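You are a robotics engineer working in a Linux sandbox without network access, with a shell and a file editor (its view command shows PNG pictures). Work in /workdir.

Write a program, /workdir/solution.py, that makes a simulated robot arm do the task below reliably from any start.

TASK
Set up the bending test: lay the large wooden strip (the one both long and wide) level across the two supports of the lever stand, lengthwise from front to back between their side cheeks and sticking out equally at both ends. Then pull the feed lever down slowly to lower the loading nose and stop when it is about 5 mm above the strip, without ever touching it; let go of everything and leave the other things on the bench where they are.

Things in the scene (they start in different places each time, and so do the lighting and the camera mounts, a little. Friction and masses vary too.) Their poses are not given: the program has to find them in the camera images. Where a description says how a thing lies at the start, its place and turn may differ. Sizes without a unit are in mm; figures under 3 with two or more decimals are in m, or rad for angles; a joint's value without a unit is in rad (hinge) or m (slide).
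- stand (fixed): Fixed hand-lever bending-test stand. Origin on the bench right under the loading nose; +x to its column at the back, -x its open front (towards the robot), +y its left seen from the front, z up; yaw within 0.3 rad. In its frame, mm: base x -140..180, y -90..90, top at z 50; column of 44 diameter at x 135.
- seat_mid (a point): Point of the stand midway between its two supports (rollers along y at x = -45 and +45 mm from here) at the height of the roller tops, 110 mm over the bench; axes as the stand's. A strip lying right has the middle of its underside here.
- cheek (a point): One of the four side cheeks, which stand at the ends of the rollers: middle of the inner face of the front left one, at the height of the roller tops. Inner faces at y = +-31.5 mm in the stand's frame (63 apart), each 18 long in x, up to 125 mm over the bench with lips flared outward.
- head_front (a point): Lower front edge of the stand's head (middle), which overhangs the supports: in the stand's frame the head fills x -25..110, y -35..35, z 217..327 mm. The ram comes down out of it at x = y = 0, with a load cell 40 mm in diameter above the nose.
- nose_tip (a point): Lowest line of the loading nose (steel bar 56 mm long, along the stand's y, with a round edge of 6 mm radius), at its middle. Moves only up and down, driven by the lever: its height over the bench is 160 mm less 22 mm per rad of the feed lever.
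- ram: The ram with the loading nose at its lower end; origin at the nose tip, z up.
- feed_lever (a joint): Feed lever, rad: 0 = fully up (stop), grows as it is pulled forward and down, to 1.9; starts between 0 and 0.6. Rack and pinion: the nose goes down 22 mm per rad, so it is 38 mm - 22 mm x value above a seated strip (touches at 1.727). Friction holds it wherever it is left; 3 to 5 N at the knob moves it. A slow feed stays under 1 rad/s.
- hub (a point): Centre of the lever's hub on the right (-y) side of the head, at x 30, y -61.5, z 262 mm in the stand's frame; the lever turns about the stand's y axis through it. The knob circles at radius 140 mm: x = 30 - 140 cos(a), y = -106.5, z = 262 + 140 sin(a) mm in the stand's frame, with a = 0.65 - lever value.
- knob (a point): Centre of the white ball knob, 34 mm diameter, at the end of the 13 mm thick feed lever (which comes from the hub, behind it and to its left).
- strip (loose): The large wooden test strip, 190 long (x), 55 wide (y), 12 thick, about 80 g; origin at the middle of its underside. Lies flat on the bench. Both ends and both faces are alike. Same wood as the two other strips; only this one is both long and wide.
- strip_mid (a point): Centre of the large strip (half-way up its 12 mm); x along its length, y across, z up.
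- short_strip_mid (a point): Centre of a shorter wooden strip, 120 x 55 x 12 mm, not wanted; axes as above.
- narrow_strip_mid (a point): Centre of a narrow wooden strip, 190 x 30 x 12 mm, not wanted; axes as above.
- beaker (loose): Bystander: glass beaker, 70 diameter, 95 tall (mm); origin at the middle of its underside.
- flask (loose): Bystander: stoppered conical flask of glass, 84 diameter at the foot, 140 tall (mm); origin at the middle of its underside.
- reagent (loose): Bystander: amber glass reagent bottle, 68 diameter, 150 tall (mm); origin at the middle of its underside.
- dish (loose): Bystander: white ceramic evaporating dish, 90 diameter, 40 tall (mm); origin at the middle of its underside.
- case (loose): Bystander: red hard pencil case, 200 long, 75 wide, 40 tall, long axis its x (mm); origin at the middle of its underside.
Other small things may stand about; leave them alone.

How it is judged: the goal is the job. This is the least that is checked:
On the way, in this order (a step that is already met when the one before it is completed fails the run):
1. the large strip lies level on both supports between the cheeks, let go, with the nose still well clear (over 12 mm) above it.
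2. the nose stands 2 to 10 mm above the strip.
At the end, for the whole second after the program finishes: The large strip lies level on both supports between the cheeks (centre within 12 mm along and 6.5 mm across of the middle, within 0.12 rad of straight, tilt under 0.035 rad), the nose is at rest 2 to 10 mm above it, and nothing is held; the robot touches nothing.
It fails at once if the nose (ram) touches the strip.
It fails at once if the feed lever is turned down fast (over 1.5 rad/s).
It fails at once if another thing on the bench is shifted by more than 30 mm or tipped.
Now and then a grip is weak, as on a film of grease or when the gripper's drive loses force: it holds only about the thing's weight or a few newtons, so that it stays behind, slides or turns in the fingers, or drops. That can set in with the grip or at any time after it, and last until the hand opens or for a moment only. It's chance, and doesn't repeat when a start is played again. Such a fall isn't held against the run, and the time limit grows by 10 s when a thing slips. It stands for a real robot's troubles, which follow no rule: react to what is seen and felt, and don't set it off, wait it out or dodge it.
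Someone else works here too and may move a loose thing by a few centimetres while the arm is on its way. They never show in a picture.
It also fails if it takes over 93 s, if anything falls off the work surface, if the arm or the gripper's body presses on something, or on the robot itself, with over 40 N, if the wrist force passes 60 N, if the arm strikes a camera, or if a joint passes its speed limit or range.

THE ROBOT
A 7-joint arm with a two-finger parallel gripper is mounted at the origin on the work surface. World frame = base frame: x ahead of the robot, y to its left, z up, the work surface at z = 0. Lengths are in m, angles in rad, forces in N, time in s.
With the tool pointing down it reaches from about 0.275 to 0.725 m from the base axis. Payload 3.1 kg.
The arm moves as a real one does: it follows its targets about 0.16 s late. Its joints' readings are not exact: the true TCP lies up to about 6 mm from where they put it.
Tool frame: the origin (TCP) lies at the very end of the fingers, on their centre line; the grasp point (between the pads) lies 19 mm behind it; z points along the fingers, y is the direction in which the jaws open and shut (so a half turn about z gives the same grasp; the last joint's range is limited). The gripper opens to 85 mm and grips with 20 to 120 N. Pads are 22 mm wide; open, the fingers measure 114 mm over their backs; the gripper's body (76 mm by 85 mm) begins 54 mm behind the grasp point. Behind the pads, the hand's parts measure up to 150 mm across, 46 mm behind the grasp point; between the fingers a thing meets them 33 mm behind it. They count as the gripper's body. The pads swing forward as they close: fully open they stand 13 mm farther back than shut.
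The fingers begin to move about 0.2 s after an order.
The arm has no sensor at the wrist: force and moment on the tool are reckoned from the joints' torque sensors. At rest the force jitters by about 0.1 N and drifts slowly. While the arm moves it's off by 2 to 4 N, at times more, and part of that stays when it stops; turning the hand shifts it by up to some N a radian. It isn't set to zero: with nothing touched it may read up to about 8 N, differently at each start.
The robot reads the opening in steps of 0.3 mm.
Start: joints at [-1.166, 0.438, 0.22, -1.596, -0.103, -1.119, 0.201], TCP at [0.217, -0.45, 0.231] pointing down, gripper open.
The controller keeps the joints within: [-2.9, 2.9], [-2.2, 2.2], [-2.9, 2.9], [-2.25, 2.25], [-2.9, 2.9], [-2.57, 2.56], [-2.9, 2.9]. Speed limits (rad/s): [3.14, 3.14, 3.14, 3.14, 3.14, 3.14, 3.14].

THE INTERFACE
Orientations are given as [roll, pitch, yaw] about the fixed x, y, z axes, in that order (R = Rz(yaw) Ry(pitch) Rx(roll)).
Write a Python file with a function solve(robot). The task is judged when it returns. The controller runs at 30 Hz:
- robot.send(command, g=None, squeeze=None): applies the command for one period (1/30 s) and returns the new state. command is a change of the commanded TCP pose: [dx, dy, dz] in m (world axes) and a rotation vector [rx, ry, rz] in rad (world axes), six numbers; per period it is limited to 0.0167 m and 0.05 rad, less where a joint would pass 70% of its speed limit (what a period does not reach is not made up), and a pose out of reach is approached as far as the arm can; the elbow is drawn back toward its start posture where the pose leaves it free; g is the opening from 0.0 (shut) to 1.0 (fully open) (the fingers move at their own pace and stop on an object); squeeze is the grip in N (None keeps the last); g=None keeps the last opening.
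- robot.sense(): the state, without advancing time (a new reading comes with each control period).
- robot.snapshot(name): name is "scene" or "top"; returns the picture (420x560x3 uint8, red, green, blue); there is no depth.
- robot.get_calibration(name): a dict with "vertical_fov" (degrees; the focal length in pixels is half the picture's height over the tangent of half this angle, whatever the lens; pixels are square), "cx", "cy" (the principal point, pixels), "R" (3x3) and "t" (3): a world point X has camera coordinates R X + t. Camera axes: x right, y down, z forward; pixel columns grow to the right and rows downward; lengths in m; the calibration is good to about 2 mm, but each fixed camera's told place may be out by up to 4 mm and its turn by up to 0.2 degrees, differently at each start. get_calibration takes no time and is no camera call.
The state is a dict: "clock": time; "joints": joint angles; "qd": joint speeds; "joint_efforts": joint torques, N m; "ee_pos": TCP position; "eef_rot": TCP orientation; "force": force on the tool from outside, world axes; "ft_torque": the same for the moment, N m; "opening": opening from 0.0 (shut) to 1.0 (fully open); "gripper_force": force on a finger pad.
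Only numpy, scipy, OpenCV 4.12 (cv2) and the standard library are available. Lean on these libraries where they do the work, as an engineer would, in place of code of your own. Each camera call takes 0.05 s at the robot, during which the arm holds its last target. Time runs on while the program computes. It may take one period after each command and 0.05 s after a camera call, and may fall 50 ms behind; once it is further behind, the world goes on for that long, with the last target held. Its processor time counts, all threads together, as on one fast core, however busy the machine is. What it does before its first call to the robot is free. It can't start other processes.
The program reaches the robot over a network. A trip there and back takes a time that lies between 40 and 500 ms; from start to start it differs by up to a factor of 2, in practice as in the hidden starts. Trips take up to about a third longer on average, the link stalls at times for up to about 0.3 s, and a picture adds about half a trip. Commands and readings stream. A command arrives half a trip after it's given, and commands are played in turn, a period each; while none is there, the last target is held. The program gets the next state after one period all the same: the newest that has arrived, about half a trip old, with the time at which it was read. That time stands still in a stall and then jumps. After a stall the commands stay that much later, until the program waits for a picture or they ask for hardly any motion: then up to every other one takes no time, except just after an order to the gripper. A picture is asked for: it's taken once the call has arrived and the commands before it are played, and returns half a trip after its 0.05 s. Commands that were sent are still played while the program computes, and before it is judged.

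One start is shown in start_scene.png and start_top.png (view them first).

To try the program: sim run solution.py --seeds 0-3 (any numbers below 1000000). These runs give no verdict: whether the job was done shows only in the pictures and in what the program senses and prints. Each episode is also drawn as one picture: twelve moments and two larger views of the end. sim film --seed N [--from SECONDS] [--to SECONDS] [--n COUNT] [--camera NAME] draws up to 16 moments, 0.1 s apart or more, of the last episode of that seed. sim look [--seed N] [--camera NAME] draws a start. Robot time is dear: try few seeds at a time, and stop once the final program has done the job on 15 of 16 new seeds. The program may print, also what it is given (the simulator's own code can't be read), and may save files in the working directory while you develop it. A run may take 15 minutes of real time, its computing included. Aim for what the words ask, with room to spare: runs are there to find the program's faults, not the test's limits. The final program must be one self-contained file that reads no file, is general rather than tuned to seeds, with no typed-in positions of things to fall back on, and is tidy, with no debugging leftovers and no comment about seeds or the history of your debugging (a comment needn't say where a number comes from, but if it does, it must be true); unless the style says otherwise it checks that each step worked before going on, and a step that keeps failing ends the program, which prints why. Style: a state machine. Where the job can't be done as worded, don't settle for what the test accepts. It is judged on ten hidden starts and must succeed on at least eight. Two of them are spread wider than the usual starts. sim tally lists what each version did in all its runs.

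View /workdir/start_scene.png

View /workdir/start_top.png

```bash
cd /workdir; ls -la; sim --help; sim run --help; sim look --help; sim film --help; nproc; python -c "import matplotlib; print('mpl')"
```

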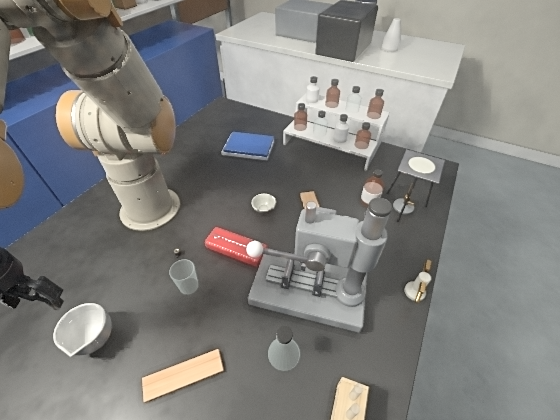

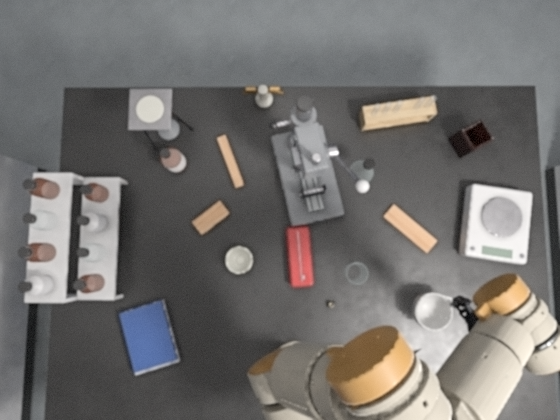

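```text
total 624
drwxr-xr-x  3 agent agent   4096 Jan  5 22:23 .
drwxr-xr-x 23 root  root    4096 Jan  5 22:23 ..
drwxr-xr-x  2 agent agent   4096 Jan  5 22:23 pics
-rw-r--r--  1 agent agent 311566 Jan  1  1970 start_scene.png
-rw-r--r--  1 agent agent 308260 Jan  1  1970 start_top.png
usage: sim [-h] {run,look,film,tally} ...

positional arguments:
  {run,look,film,tally}

options:
  -h, --help            show this help message and exit
usage: sim run [-h] [--seeds SEEDS] [--film] program

positional arguments:
  program

options:
  -h, --help     show this help message and exit
  --seeds SEEDS
  --film
usage: sim look [-h] [--seed SEED] [--camera CAMERA]

options:
  -h, --help       show this help message and exit
  --seed SEED
  --camera CAMERA
usage: sim film [-h] [--seed SEED] [--from START] [--to STOP] [--n N]
                [--camera CAMERA]

options:
  -h, --help       show this help message and exit
  --seed SEED
  --from START
  --to STOP
  --n N
  --camera CAMERA
4
Traceback (most recent call last):
  File "<string>", line 1, in <module>
    import matplotlib; print('mpl')
    ^^^^^^^^^^^^^^^^^
ModuleNotFoundError: No module named 'matplotlib'
```

```bash
cd /workdir; for s in 0 1 2; do sim look --seed $s; done; sim look --seed 0 --camera top; ls pics; sim tally; python -c "import cv2,scipy,numpy,sys;print(cv2.__version__,scipy.__version__,numpy.__version__,sys.version)"
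```

```text
picture: /workdir/pics/look_1.png
picture: /workdir/pics/look_2.png
picture: /workdir/pics/look_3.png
picture: /workdir/pics/look_4.png
look_1.png
look_2.png
look_3.png
look_4.png
no runs yet
4.12.0 1.16.1 2.3.5 3.13.15 (main, Aug  5 2026, 12:25:43) [GCC 15.3.0]
```

View /workdir/pics/look_1.png

View /workdir/pics/look_2.png

View /workdir/pics/look_4.png

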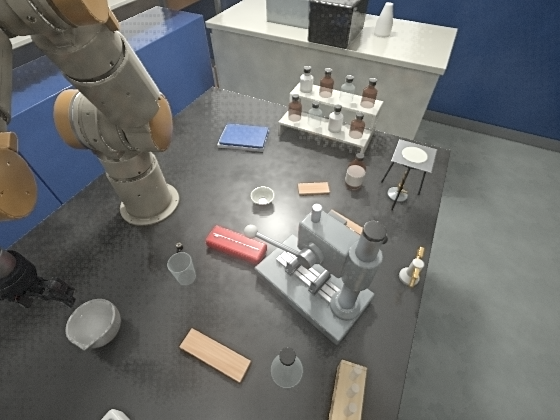

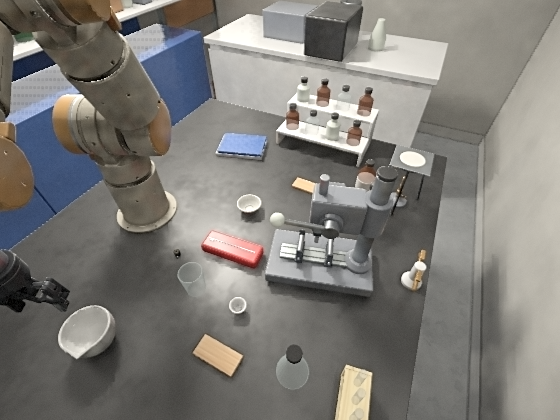

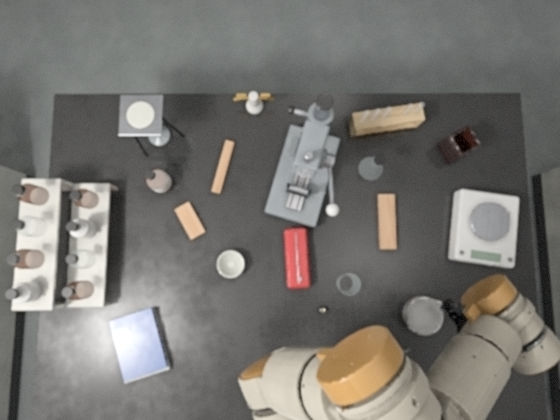

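```bash
cd /workdir; mkdir -p data; cat > grab.py <<'E'
import numpy as np, pickle, os, time
def solve(robot):
    d={'s':robot.sense(),'cal':{n:robot.get_calibration(n) for n in('scene','top')},'im':{'scene':[],'top':[]}}
    ts=[]
    for i in range(2):
        for n in('scene','top'):
            d['im'][n].append(robot.snapshot(n)); ts.append(robot.sense()['clock'])
    key='%d'%(abs(d['cal']['top']['t'][0])*1e7)
    pickle.dump(d,open('data/g_%s.pkl'%key,'wb'))
    print('KEY',key,ts)
    print(d['s'],d['cal'])
E
sim run grab.py --seeds 0-11 > grab.log; head -c 4000 grab.log; grep -E "KEY|seed" grab.log; ls data
```

```text
seed 0: ran (1.92 s)
  peaks (forces smoothed over 0.04 s; joint_speed as a share of its limit): {'wrist_N': 0.43, 'joint_speed': 0.0}
  printed:
    KEY 440213 [0.1167, 0.2667, 0.4583, 0.5917]
    {'clock': 0.0, 'joints': array([-1.16561524,  0.44525246,  0.22066342, -1.60164963, -0.10169696,
           -1.11938898,  0.20132901]), 'qd': array([-0.01097624, -0.00428274, -0.01016579,  0.00248218, -0.00174142,
            0.00292013,  0.000274  ]), 'joint_efforts': array([ -1.68751821, -65.04320748,  -4.96739802,  22.61623333,
            -2.99250876,   0.18805944,   0.108587  ]), 'ee_pos': array([ 0.21577981, -0.44661515,  0.225773  ]), 'eef_rot': array([-3.14074008,  0.01343275, -1.12108864]), 'force': array([ 2.25786018,  2.63317929, -4.30172081]), 'ft_torque': array([ 0.398735  , -0.18518969,  0.09499096]), 'gripper_force': 0.0, 'opening': 1.0002810304449647} {'scene': {'vertical_fov': 69.55341468883125, 'cx': 281.67243094921344, 'cy': 207.6389041493702, 'R': array([[ 8.99798787e-01,  4.36305055e-01,  2.03586432e-04],
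           [ 3.32277395e-01, -6.84958352e-01, -6.48400948e-01],
           [-2.82761163e-01,  5.83498034e-01, -7.61299001e-01]]), 't': array([-0.50246878, -0.01110658,  1.1628646 ])}, 'top': {'vertical_fov': 55.32954618721924, 'cx': 277.09886449924653, 'cy': 210.95671568806935, 'R': array([[-0.00590966, -0.99998074,  0.00189854],
           [-0.99179677,  0.00561884, -0.12770118],
           [ 0.12768805, -0.00263763, -0.99181087]]), 't': array([0.04402139, 0.56433957, 1.32998338])}}
seed 1: ran (1.77 s)
  peaks (forces smoothed over 0.04 s; joint_speed as a share of its limit): {'wrist_N': 0.43, 'joint_speed': 0.0}
  printed:
    KEY 650625 [0.0917, 0.2167, 0.3333, 0.4583]
    {'clock': 0.0, 'joints': array([-1.16559617,  0.44526994,  0.22063682, -1.60166862, -0.10169158,
           -1.11933854,  0.20129131]), 'qd': array([-0.01064492, -0.00344131, -0.00584311,  0.00444223, -0.00145701,
            0.00120033,  0.00092311]), 'joint_efforts': array([ 8.94234263e-01, -6.33306908e+01, -2.95050625e+00,  2.00431038e+01,
           -1.40007135e+00, -6.85642051e-01, -4.99944797e-02]), 'ee_pos': array([ 0.21578136, -0.44661714,  0.22575938]), 'eef_rot': array([-3.14073837,  0.0134209 , -1.12105666]), 'force': array([-0.07931935, -3.72694647, -1.14208358]), 'ft_torque': array([-0.00525445,  0.01202587, -0.05488027]), 'gripper_force': 0.0, 'opening': 1.0002810304449647} {'scene': {'vertical_fov': 69.55341468883125, 'cx': 281.67243094921344, 'cy': 207.6389041493702, 'R': array([[ 0.90483083,  0.42572753,  0.00610194],
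           [ 0.31330216, -0.65604339, -0.68662131],
           [-0.28831046,  0.62318788, -0.72698964]]), 't': array([-0.50869271,  0.01077777,  1.14337946])}, 'top': {'vertical_fov': 55.32954618721924, 'cx': 277.09886449924653, 'cy': 210.95671568806935, 'R': array([[-2.00838110e-02, -9.99795467e-01, -2.37999330e-03],
           [-9.90490409e-01,  2.02208459e-02, -1.36087715e-01],
           [ 1.36108006e-01, -3.75799415e-04, -9.90693933e-01]]), 't': array([0.0650625 , 0.56284249, 1.34953064])}}
seed 2: ran (1.99 s)
  peaks (forces smoothed over 0.04 s; joint_speed as a share of its limit): {'wrist_N': 0.43, 'joint_speed': 0.0}
  printed:
    KEY 293627 [0.2167, 0.3667, 0.5167, 0.6583]
    {'clock': 0.0, 'joints': array([-1.16557049,  0.44527059,  0.22064909, -1.60165141, -0.10171233,
           -1.11932324,  0.20130402]), 'qd': array([-7.29816471e-03, -2.53732119e-03, -6.93158301e-03,  8.30409100e-04,
           -1.73670428e-03,  4.42675423e-05,  2.22746158e-04]), 'joint_efforts': array([ 1.42046811e-01, -6.46658011e+01, -3.55706573e+00,  2.17689997e+01,
           -2.26415330e+00, -2.73721045e-01,  2.81704835e-02]), 'ee_pos': array([ 0.21580183, -0.44662639,  0.22576479]), 'eef_rot': array([-3.14074571,  0.01338568, -1.12102511]), 'force': array([-0.18407045, -0.41988791, -4.01540634]), 'ft_torque': array([ 0.12705435, -0.29205671,  0.02336651]), 'gripper_force': 0.0, 'opening': 1.0002810304449647} {'scenseed 0: ran (1.92 s)
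    KEY 440213 [0.1167, 0.2667, 0.4583, 0.5917]
seed 1: ran (1.77 s)
    KEY 650625 [0.0917, 0.2167, 0.3333, 0.4583]
seed 2: ran (1.99 s)
    KEY 293627 [0.2167, 0.3667, 0.5167, 0.6583]
seed 3: ran (1.92 s)
    KEY 576267 [0.1167, 0.2833, 0.4333, 0.5917]
seed 4: ran (1.96 s)
    KEY 550056 [0.125, 0.2833, 0.4667, 0.625]
seed 5: ran (2.08 s)
    KEY 496754 [0.1083, 0.4667, 0.6167, 0.75]
seed 6: ran (1.89 s)
    KEY 323975 [0.1083, 0.2667, 0.4167, 0.5583]
seed 7: ran (1.8 s)
    KEY 519577 [0.1, 0.225, 0.35, 0.475]
seed 8: ran (1.96 s)
    KEY 177510 [0.125, 0.3083, 0.45, 0.625]
seed 9: ran (1.87 s)
    KEY 618446 [0.1167, 0.25, 0.4, 0.5417]
seed 10: ran (1.83 s)
    KEY 226754 [0.1083, 0.2333, 0.3667, 0.5]
seed 11: ran (1.76 s)
    KEY 688322 [0.0917, 0.2083, 0.325, 0.4417]
g_177510.pkl
g_226754.pkl
g_293627.pkl
g_323975.pkl
g_440213.pkl
g_496754.pkl
g_519577.pkl
g_550056.pkl
g_576267.pkl
g_618446.pkl
g_650625.pkl
g_688322.pkl
```

```bash
cd /workdir; i=0; for k in $(grep KEY grab.log | awk '{print $2}'); do mv data/g_$k.pkl data/s$i.pkl; i=$((i+1)); done
cat > v.py <<'E'
import pickle,cv2,numpy as np
D=[pickle.load(open(f'data/s{i}.pkl','rb')) for i in range(12)]
def grid(ims,n): return np.vstack([np.hstack(ims[i:i+n]) for i in range(0,len(ims),n)])
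if __name__=='__main__':
  cv2.imwrite('pics/a.png',grid([d['im']['top'][0][60:380,20:540] for d in D],3)[...,::-1])
  cv2.imwrite('pics/b.png',grid([cv2.resize(d['im']['scene'][0][160:360,220:420],None,fx=3,fy=3,interpolation=cv2.INTER_CUBIC) for d in D[:6]],3)[...,::-1])
  cv2.imwrite('pics/c.png',grid([cv2.resize(d['im']['top'][0][85:235,220:370],None,fx=4,fy=4,interpolation=cv2.INTER_CUBIC) for d in D[:6]],3)[...,::-1])
  for d in D:
    for n in('scene','top'):
      c=d['cal'][n];print(n,(-c['R'].T@c['t']).round(3),np.std(d['im'][n][0].astype(float)-d['im'][n][1]).round(2),end=' ')
    print()
E
python v.py
```

View /workdir/pics/a.png

View /workdir/pics/b.png

View /workdir/pics/c.png

```text
scene [ 0.785 -0.467  0.878] 2.4 top [0.39  0.044 1.391] 2.82 
scene [ 0.787 -0.489  0.842] 2.36 top [0.375 0.054 1.414] 2.8 
scene [ 0.805 -0.462  0.866] 2.53 top [0.385 0.072 1.417] 2.72 
scene [ 0.803 -0.478  0.867] 2.36 top [0.398 0.055 1.418] 2.83 
scene [ 0.801 -0.453  0.865] 2.32 top [0.376 0.041 1.418] 2.88 
scene [ 0.79  -0.48   0.865] 2.31 top [0.384 0.067 1.405] 2.72 
scene [ 0.786 -0.474  0.871] 2.25 top [0.412 0.04  1.406] 2.7 
scene [ 0.779 -0.486  0.84 ] 2.14 top [0.372 0.046 1.397] 2.74 
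scene [ 0.817 -0.469  0.84 ] 2.35 top [0.406 0.064 1.408] 3.07 
scene [ 0.793 -0.461  0.852] 2.41 top [0.383 0.053 1.417] 2.74 
scene [ 0.788 -0.464  0.863] 2.18 top [0.411 0.046 1.424] 2.67 
scene [ 0.78  -0.451  0.865] 2.48 top [0.382 0.047 1.423] 3.09
```

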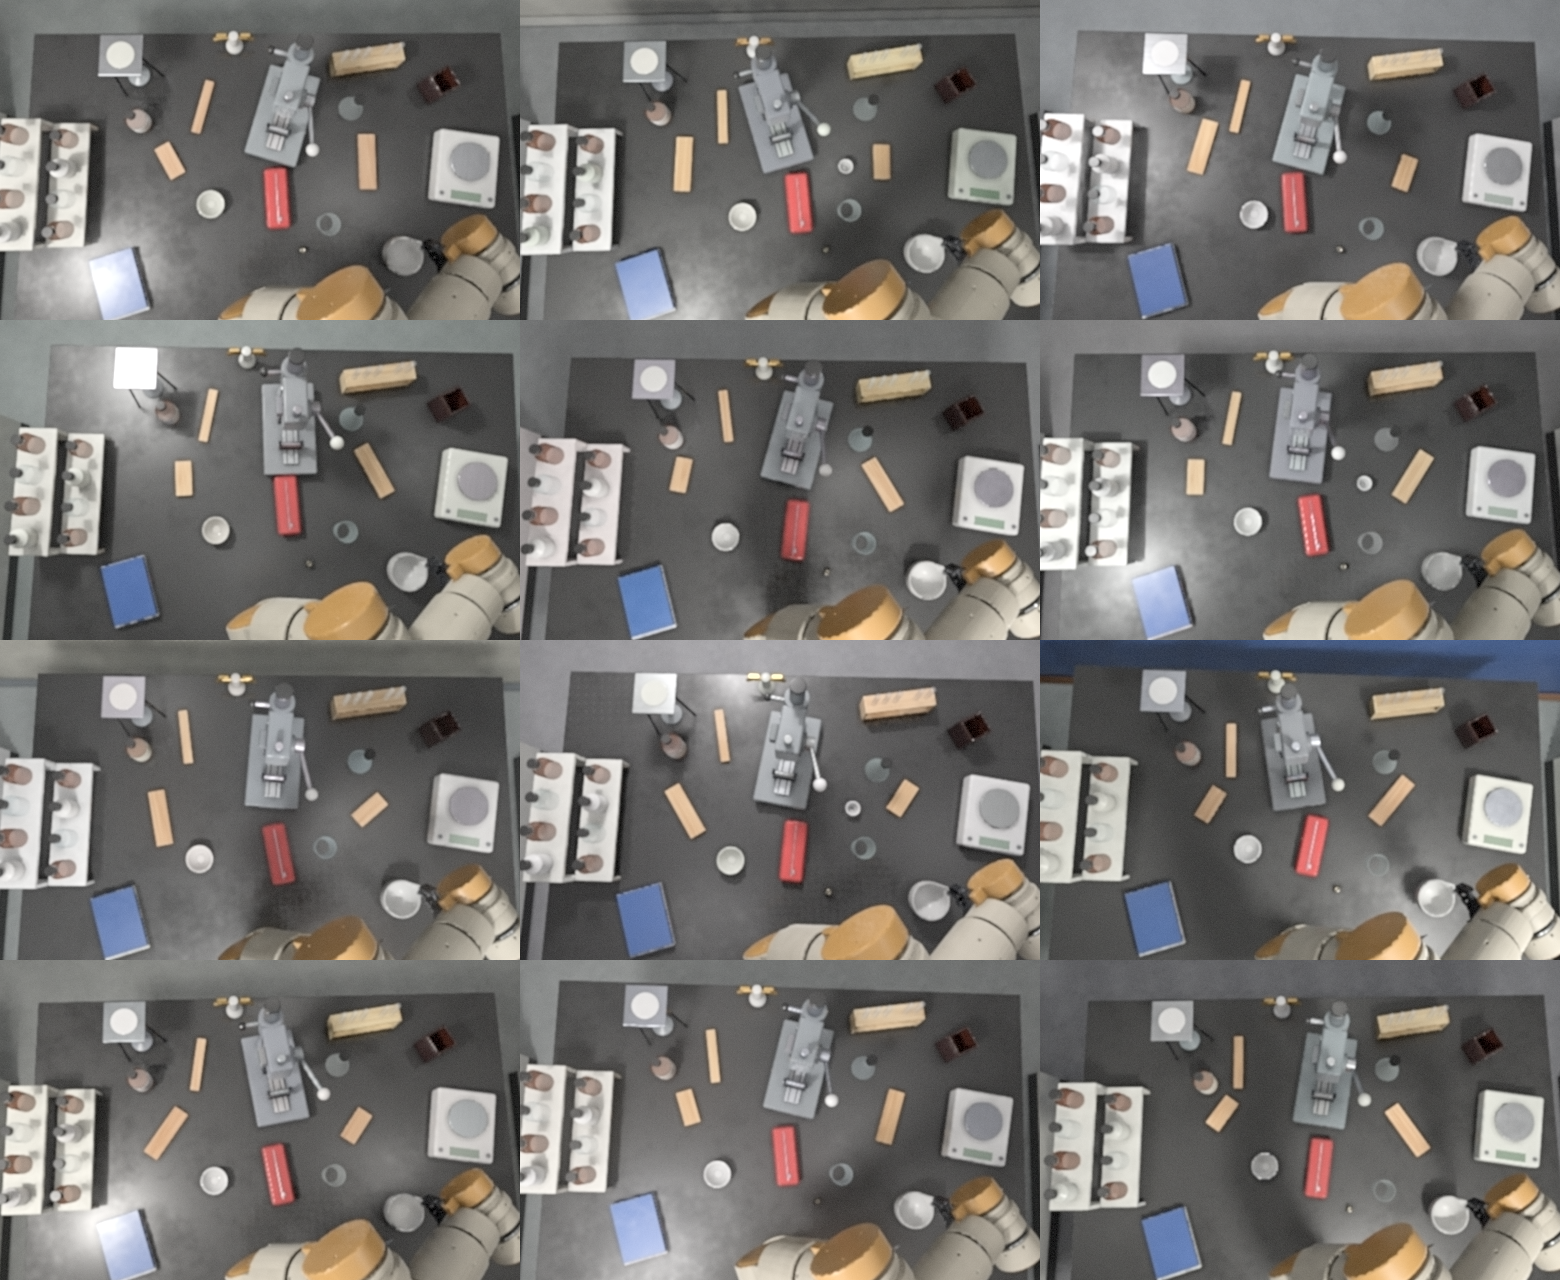

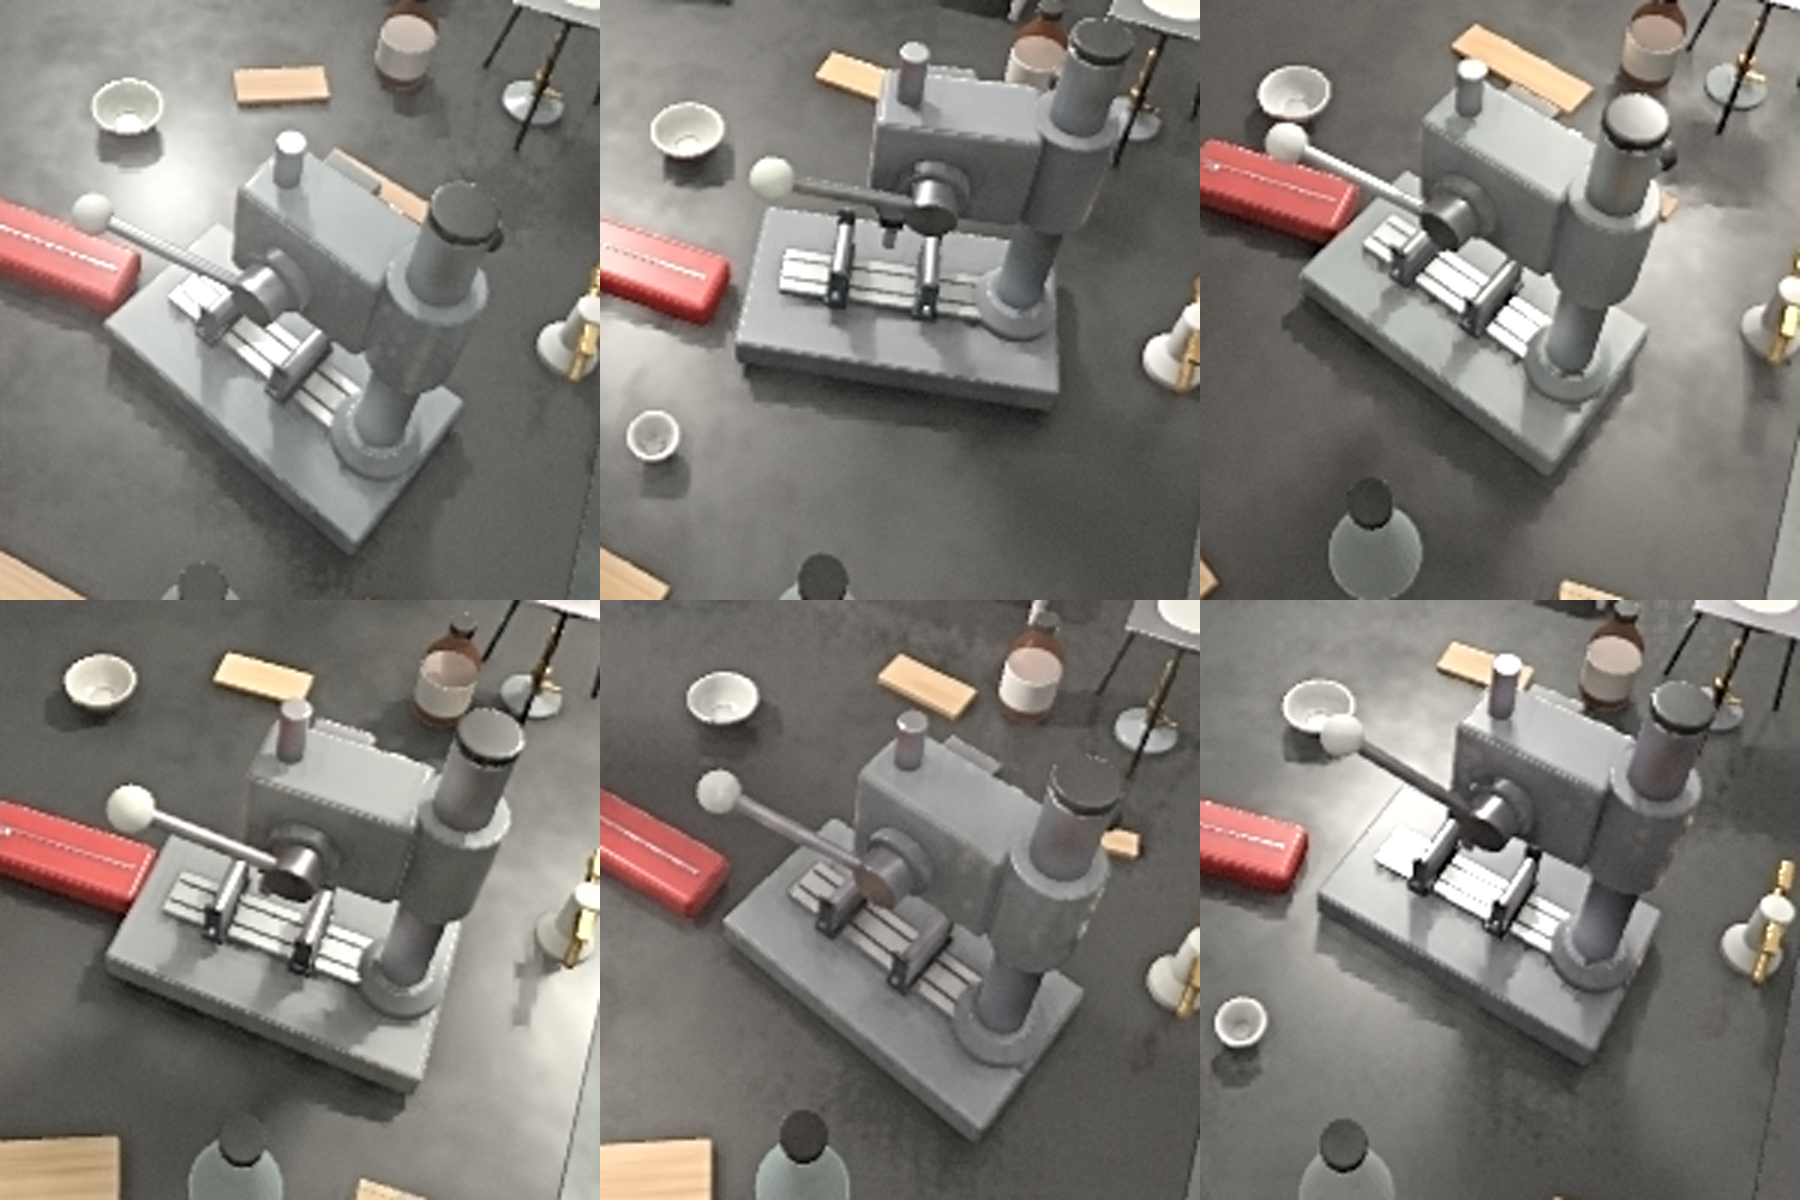

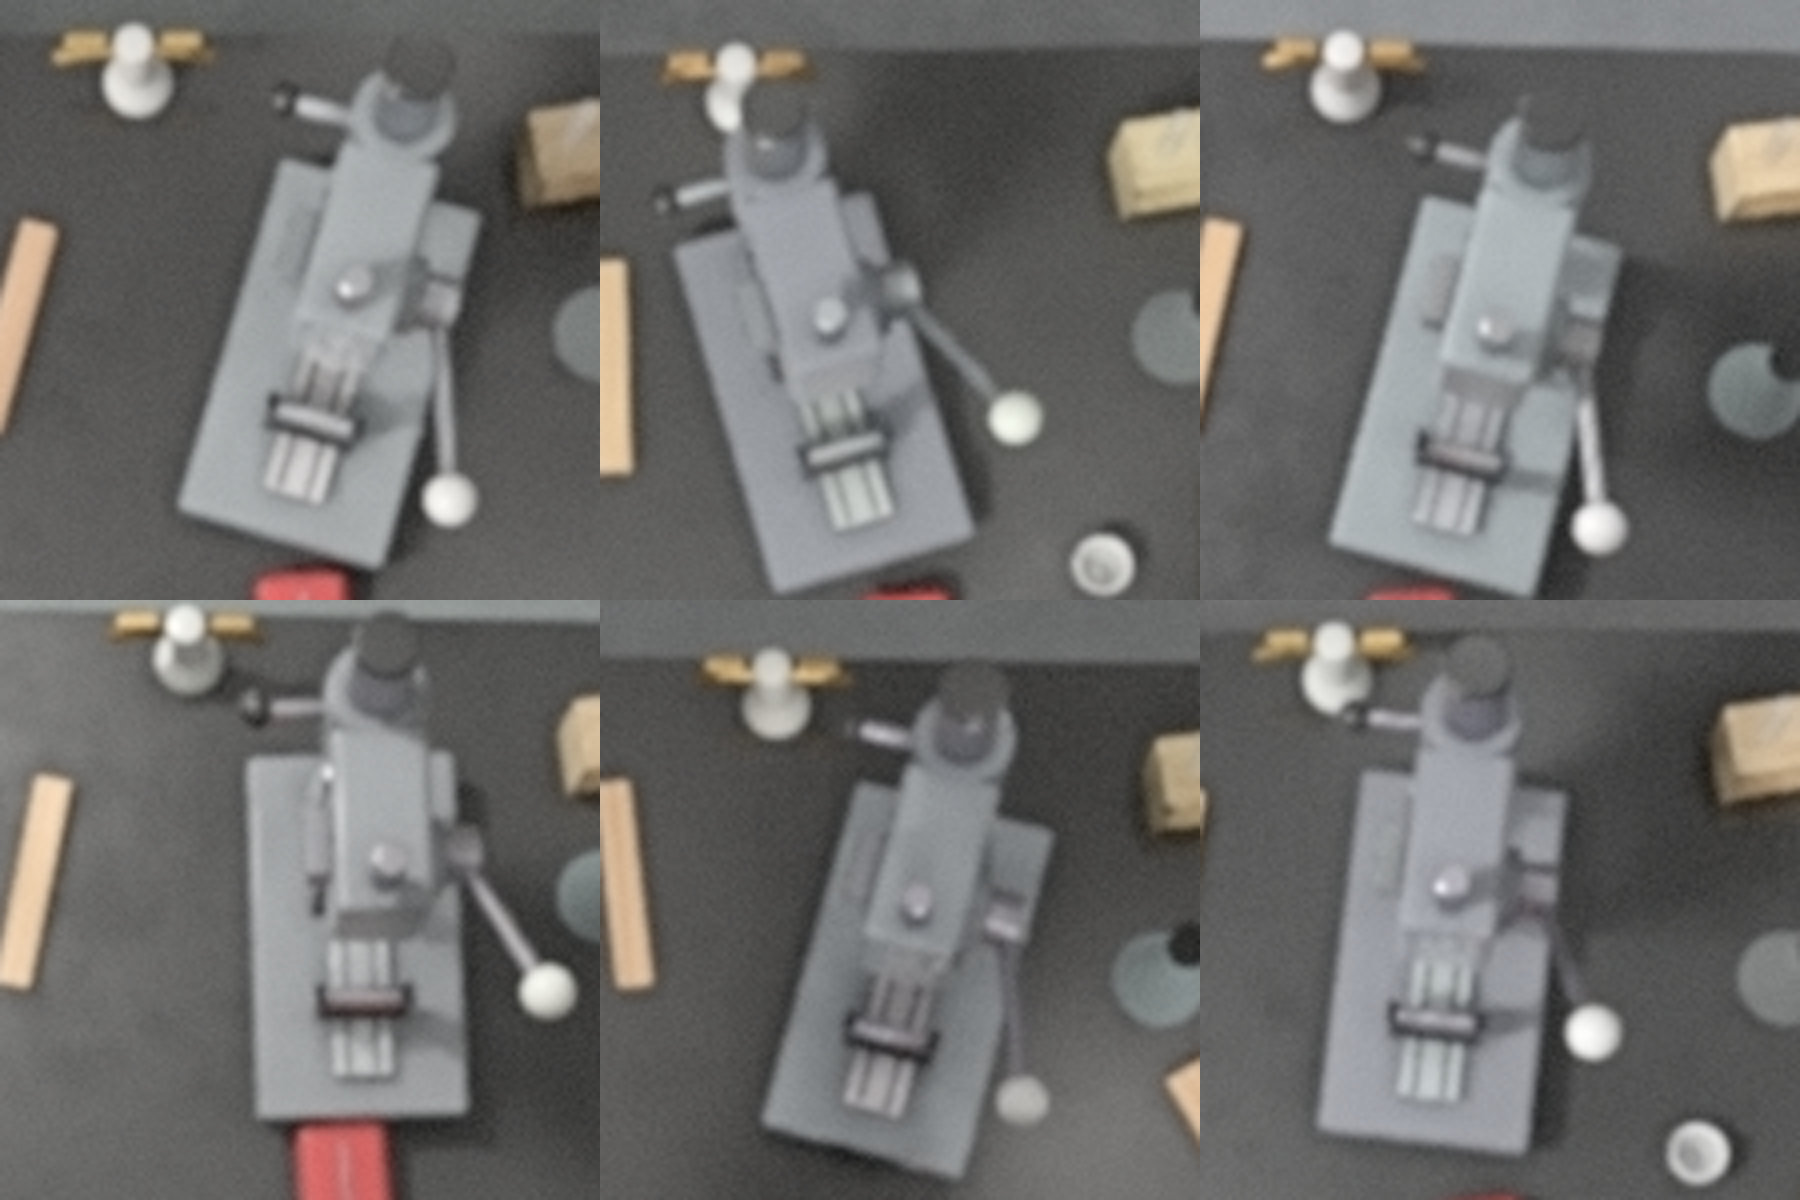

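```bash
cd /workdir; cat > vis.py <<'E'
import cv2
import numpy as np
from scipy.ndimage import map_coordinates
from scipy.optimize import least_squares
from scipy.spatial.transform import Rotation

cv2.setNumThreads(1)
MM = 1e-3


# ---------------------------------------------------------------- poses

def pose(xyz=(0, 0, 0), rotvec=(0, 0, 0)):
    T = np.eye(4)
    T[:3, :3] = Rotation.from_rotvec(rotvec).as_matrix()
    T[:3, 3] = xyz
    return T


def apply(T, points):
    return np.asarray(points) @ T[:3, :3].T + T[:3, 3]


def rotvec_of(T):
    return Rotation.from_matrix(T[:3, :3]).as_rotvec()


def yaw_of(T):
    return np.arctan2(T[1, 0], T[0, 0])


inv = np.linalg.inv
norm = np.linalg.norm


class Camera:
    """Pinhole model of one fixed camera and its latest picture."""

    def __init__(self, calibration, image):
        self.image = image
        self.focal = image.shape[0] / 2 / np.tan(np.radians(calibration["vertical_fov"]) / 2)
        self.centre = np.array([calibration["cx"], calibration["cy"]])
        self.from_world = pose(calibration["t"])
        self.from_world[:3, :3] = calibration["R"]

    @property
    def position(self):
        return inv(self.from_world)[:3, 3]

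    def project(self, points, correction=np.eye(4)):
        p = apply(correction @ self.from_world, points)
        return self.focal * p[..., :2] / p[..., 2:] + self.centre

    def plan_view(self, picture, xs, ys, z, frame=np.eye(4)):
        """The picture resampled on a level grid: rows follow xs, columns ys."""
        grid = np.stack(np.meshgrid(xs, ys, [z], indexing="ij"), -1)[:, :, 0]
        pixels = self.project(apply(frame, grid)).astype(np.float32)
        return cv2.remap(picture, pixels, None, cv2.INTER_LINEAR, borderMode=cv2.BORDER_REPLICATE)


def coarse_stand(top):
    step = 4 * MM
    xs, ys = np.arange(0.1, 1.1, step), np.arange(-0.6, 0.6, step)
    plan = top.plan_view(np.log(top.image.mean(2) + 10), xs, ys, 0.05)
    gx, gy = (np.tanh(g / 0.06).astype(np.float32) for g in np.gradient(plan))
    half = 56
    best = (-np.inf, None)
    corners = np.array([[-140, -90, 0], [180, -90, 0], [180, 90, 0], [-140, 90, 0]]) * MM
    for yaw in np.arange(-0.6, 0.61, 0.03):
        shape = np.zeros((2 * half + 1,) * 2, np.uint8)
        outline = apply(pose(rotvec=(0, 0, yaw)), corners)[:, 1::-1] / step + half
        cv2.fillConvexPoly(shape, np.int32(outline * 16), 255, cv2.LINE_AA, 4)
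        tx, ty = np.gradient(shape.astype(np.float32) / 255)
        score = cv2.matchTemplate(gx, tx, cv2.TM_CCORR) + cv2.matchTemplate(gy, ty, cv2.TM_CCORR)
        _, peak, _, (col, row) = cv2.minMaxLoc(score / (np.abs(tx).sum()+np.abs(ty).sum()))
        if peak > best[0]:
            best = (peak, np.array([xs[row + half], ys[col + half], yaw]))
    return best
E
cat > t1.py <<'E'
from vis import *
from v import D,grid
import time
o=[];o2=[]
for d in D:
    C={n:Camera(d['cal'][n],np.mean(d['im'][n],0).astype(np.float32)) for n in('scene','top')}
    t=time.time();s,p=coarse_stand(C['top']);print(round(s,2),p.round(3),round(time.time()-t,2))
    T=pose((p[0],p[1],0),(0,0,p[2]))
    if len(o)<8:
      for n in C:
        im=C[n].plan_view(C[n].image,np.arange(-.17,.2,.0005),np.arange(-.11,.11,.0005),.05,T).astype(np.uint8)
        cv2.rectangle(im,(40,60),(400,700),(0,255,0),1);cv2.line(im,(220,0),(220,700),(0,255,0),1)
        o.append(im)
cv2.imwrite('pics/a.png',grid(o,4)[...,::-1])
E
python t1.py; sim film --seed 1 --n 1; sim look --seed 1 --camera foo
```

View /workdir/pics/a.png

```text
0.79 [ 0.668 -0.04  -0.3  ] 0.12
0.72 [0.644 0.052 0.27 ] 0.12
0.78 [ 0.648  0.004 -0.24 ] 0.12
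0.76 [ 0.676 -0.036  0.06 ] 0.12
0.76 [ 0.664  0.    -0.27 ] 0.12
0.79 [ 0.66   0.032 -0.12 ] 0.12
0.72 [ 0.652 -0.016 -0.06 ] 0.12
0.66 [ 0.652  0.04  -0.18 ] 0.12
0.7 [0.644 0.048 0.18 ] 0.12
0.73 [ 0.668 -0.02   0.15 ] 0.11
0.75 [ 0.668 -0.028 -0.21 ] 0.11
0.76 [ 0.652 -0.028 -0.18 ] 0.11
picture: /workdir/pics/part_0_1.png
refused: cameras: scene, top
```

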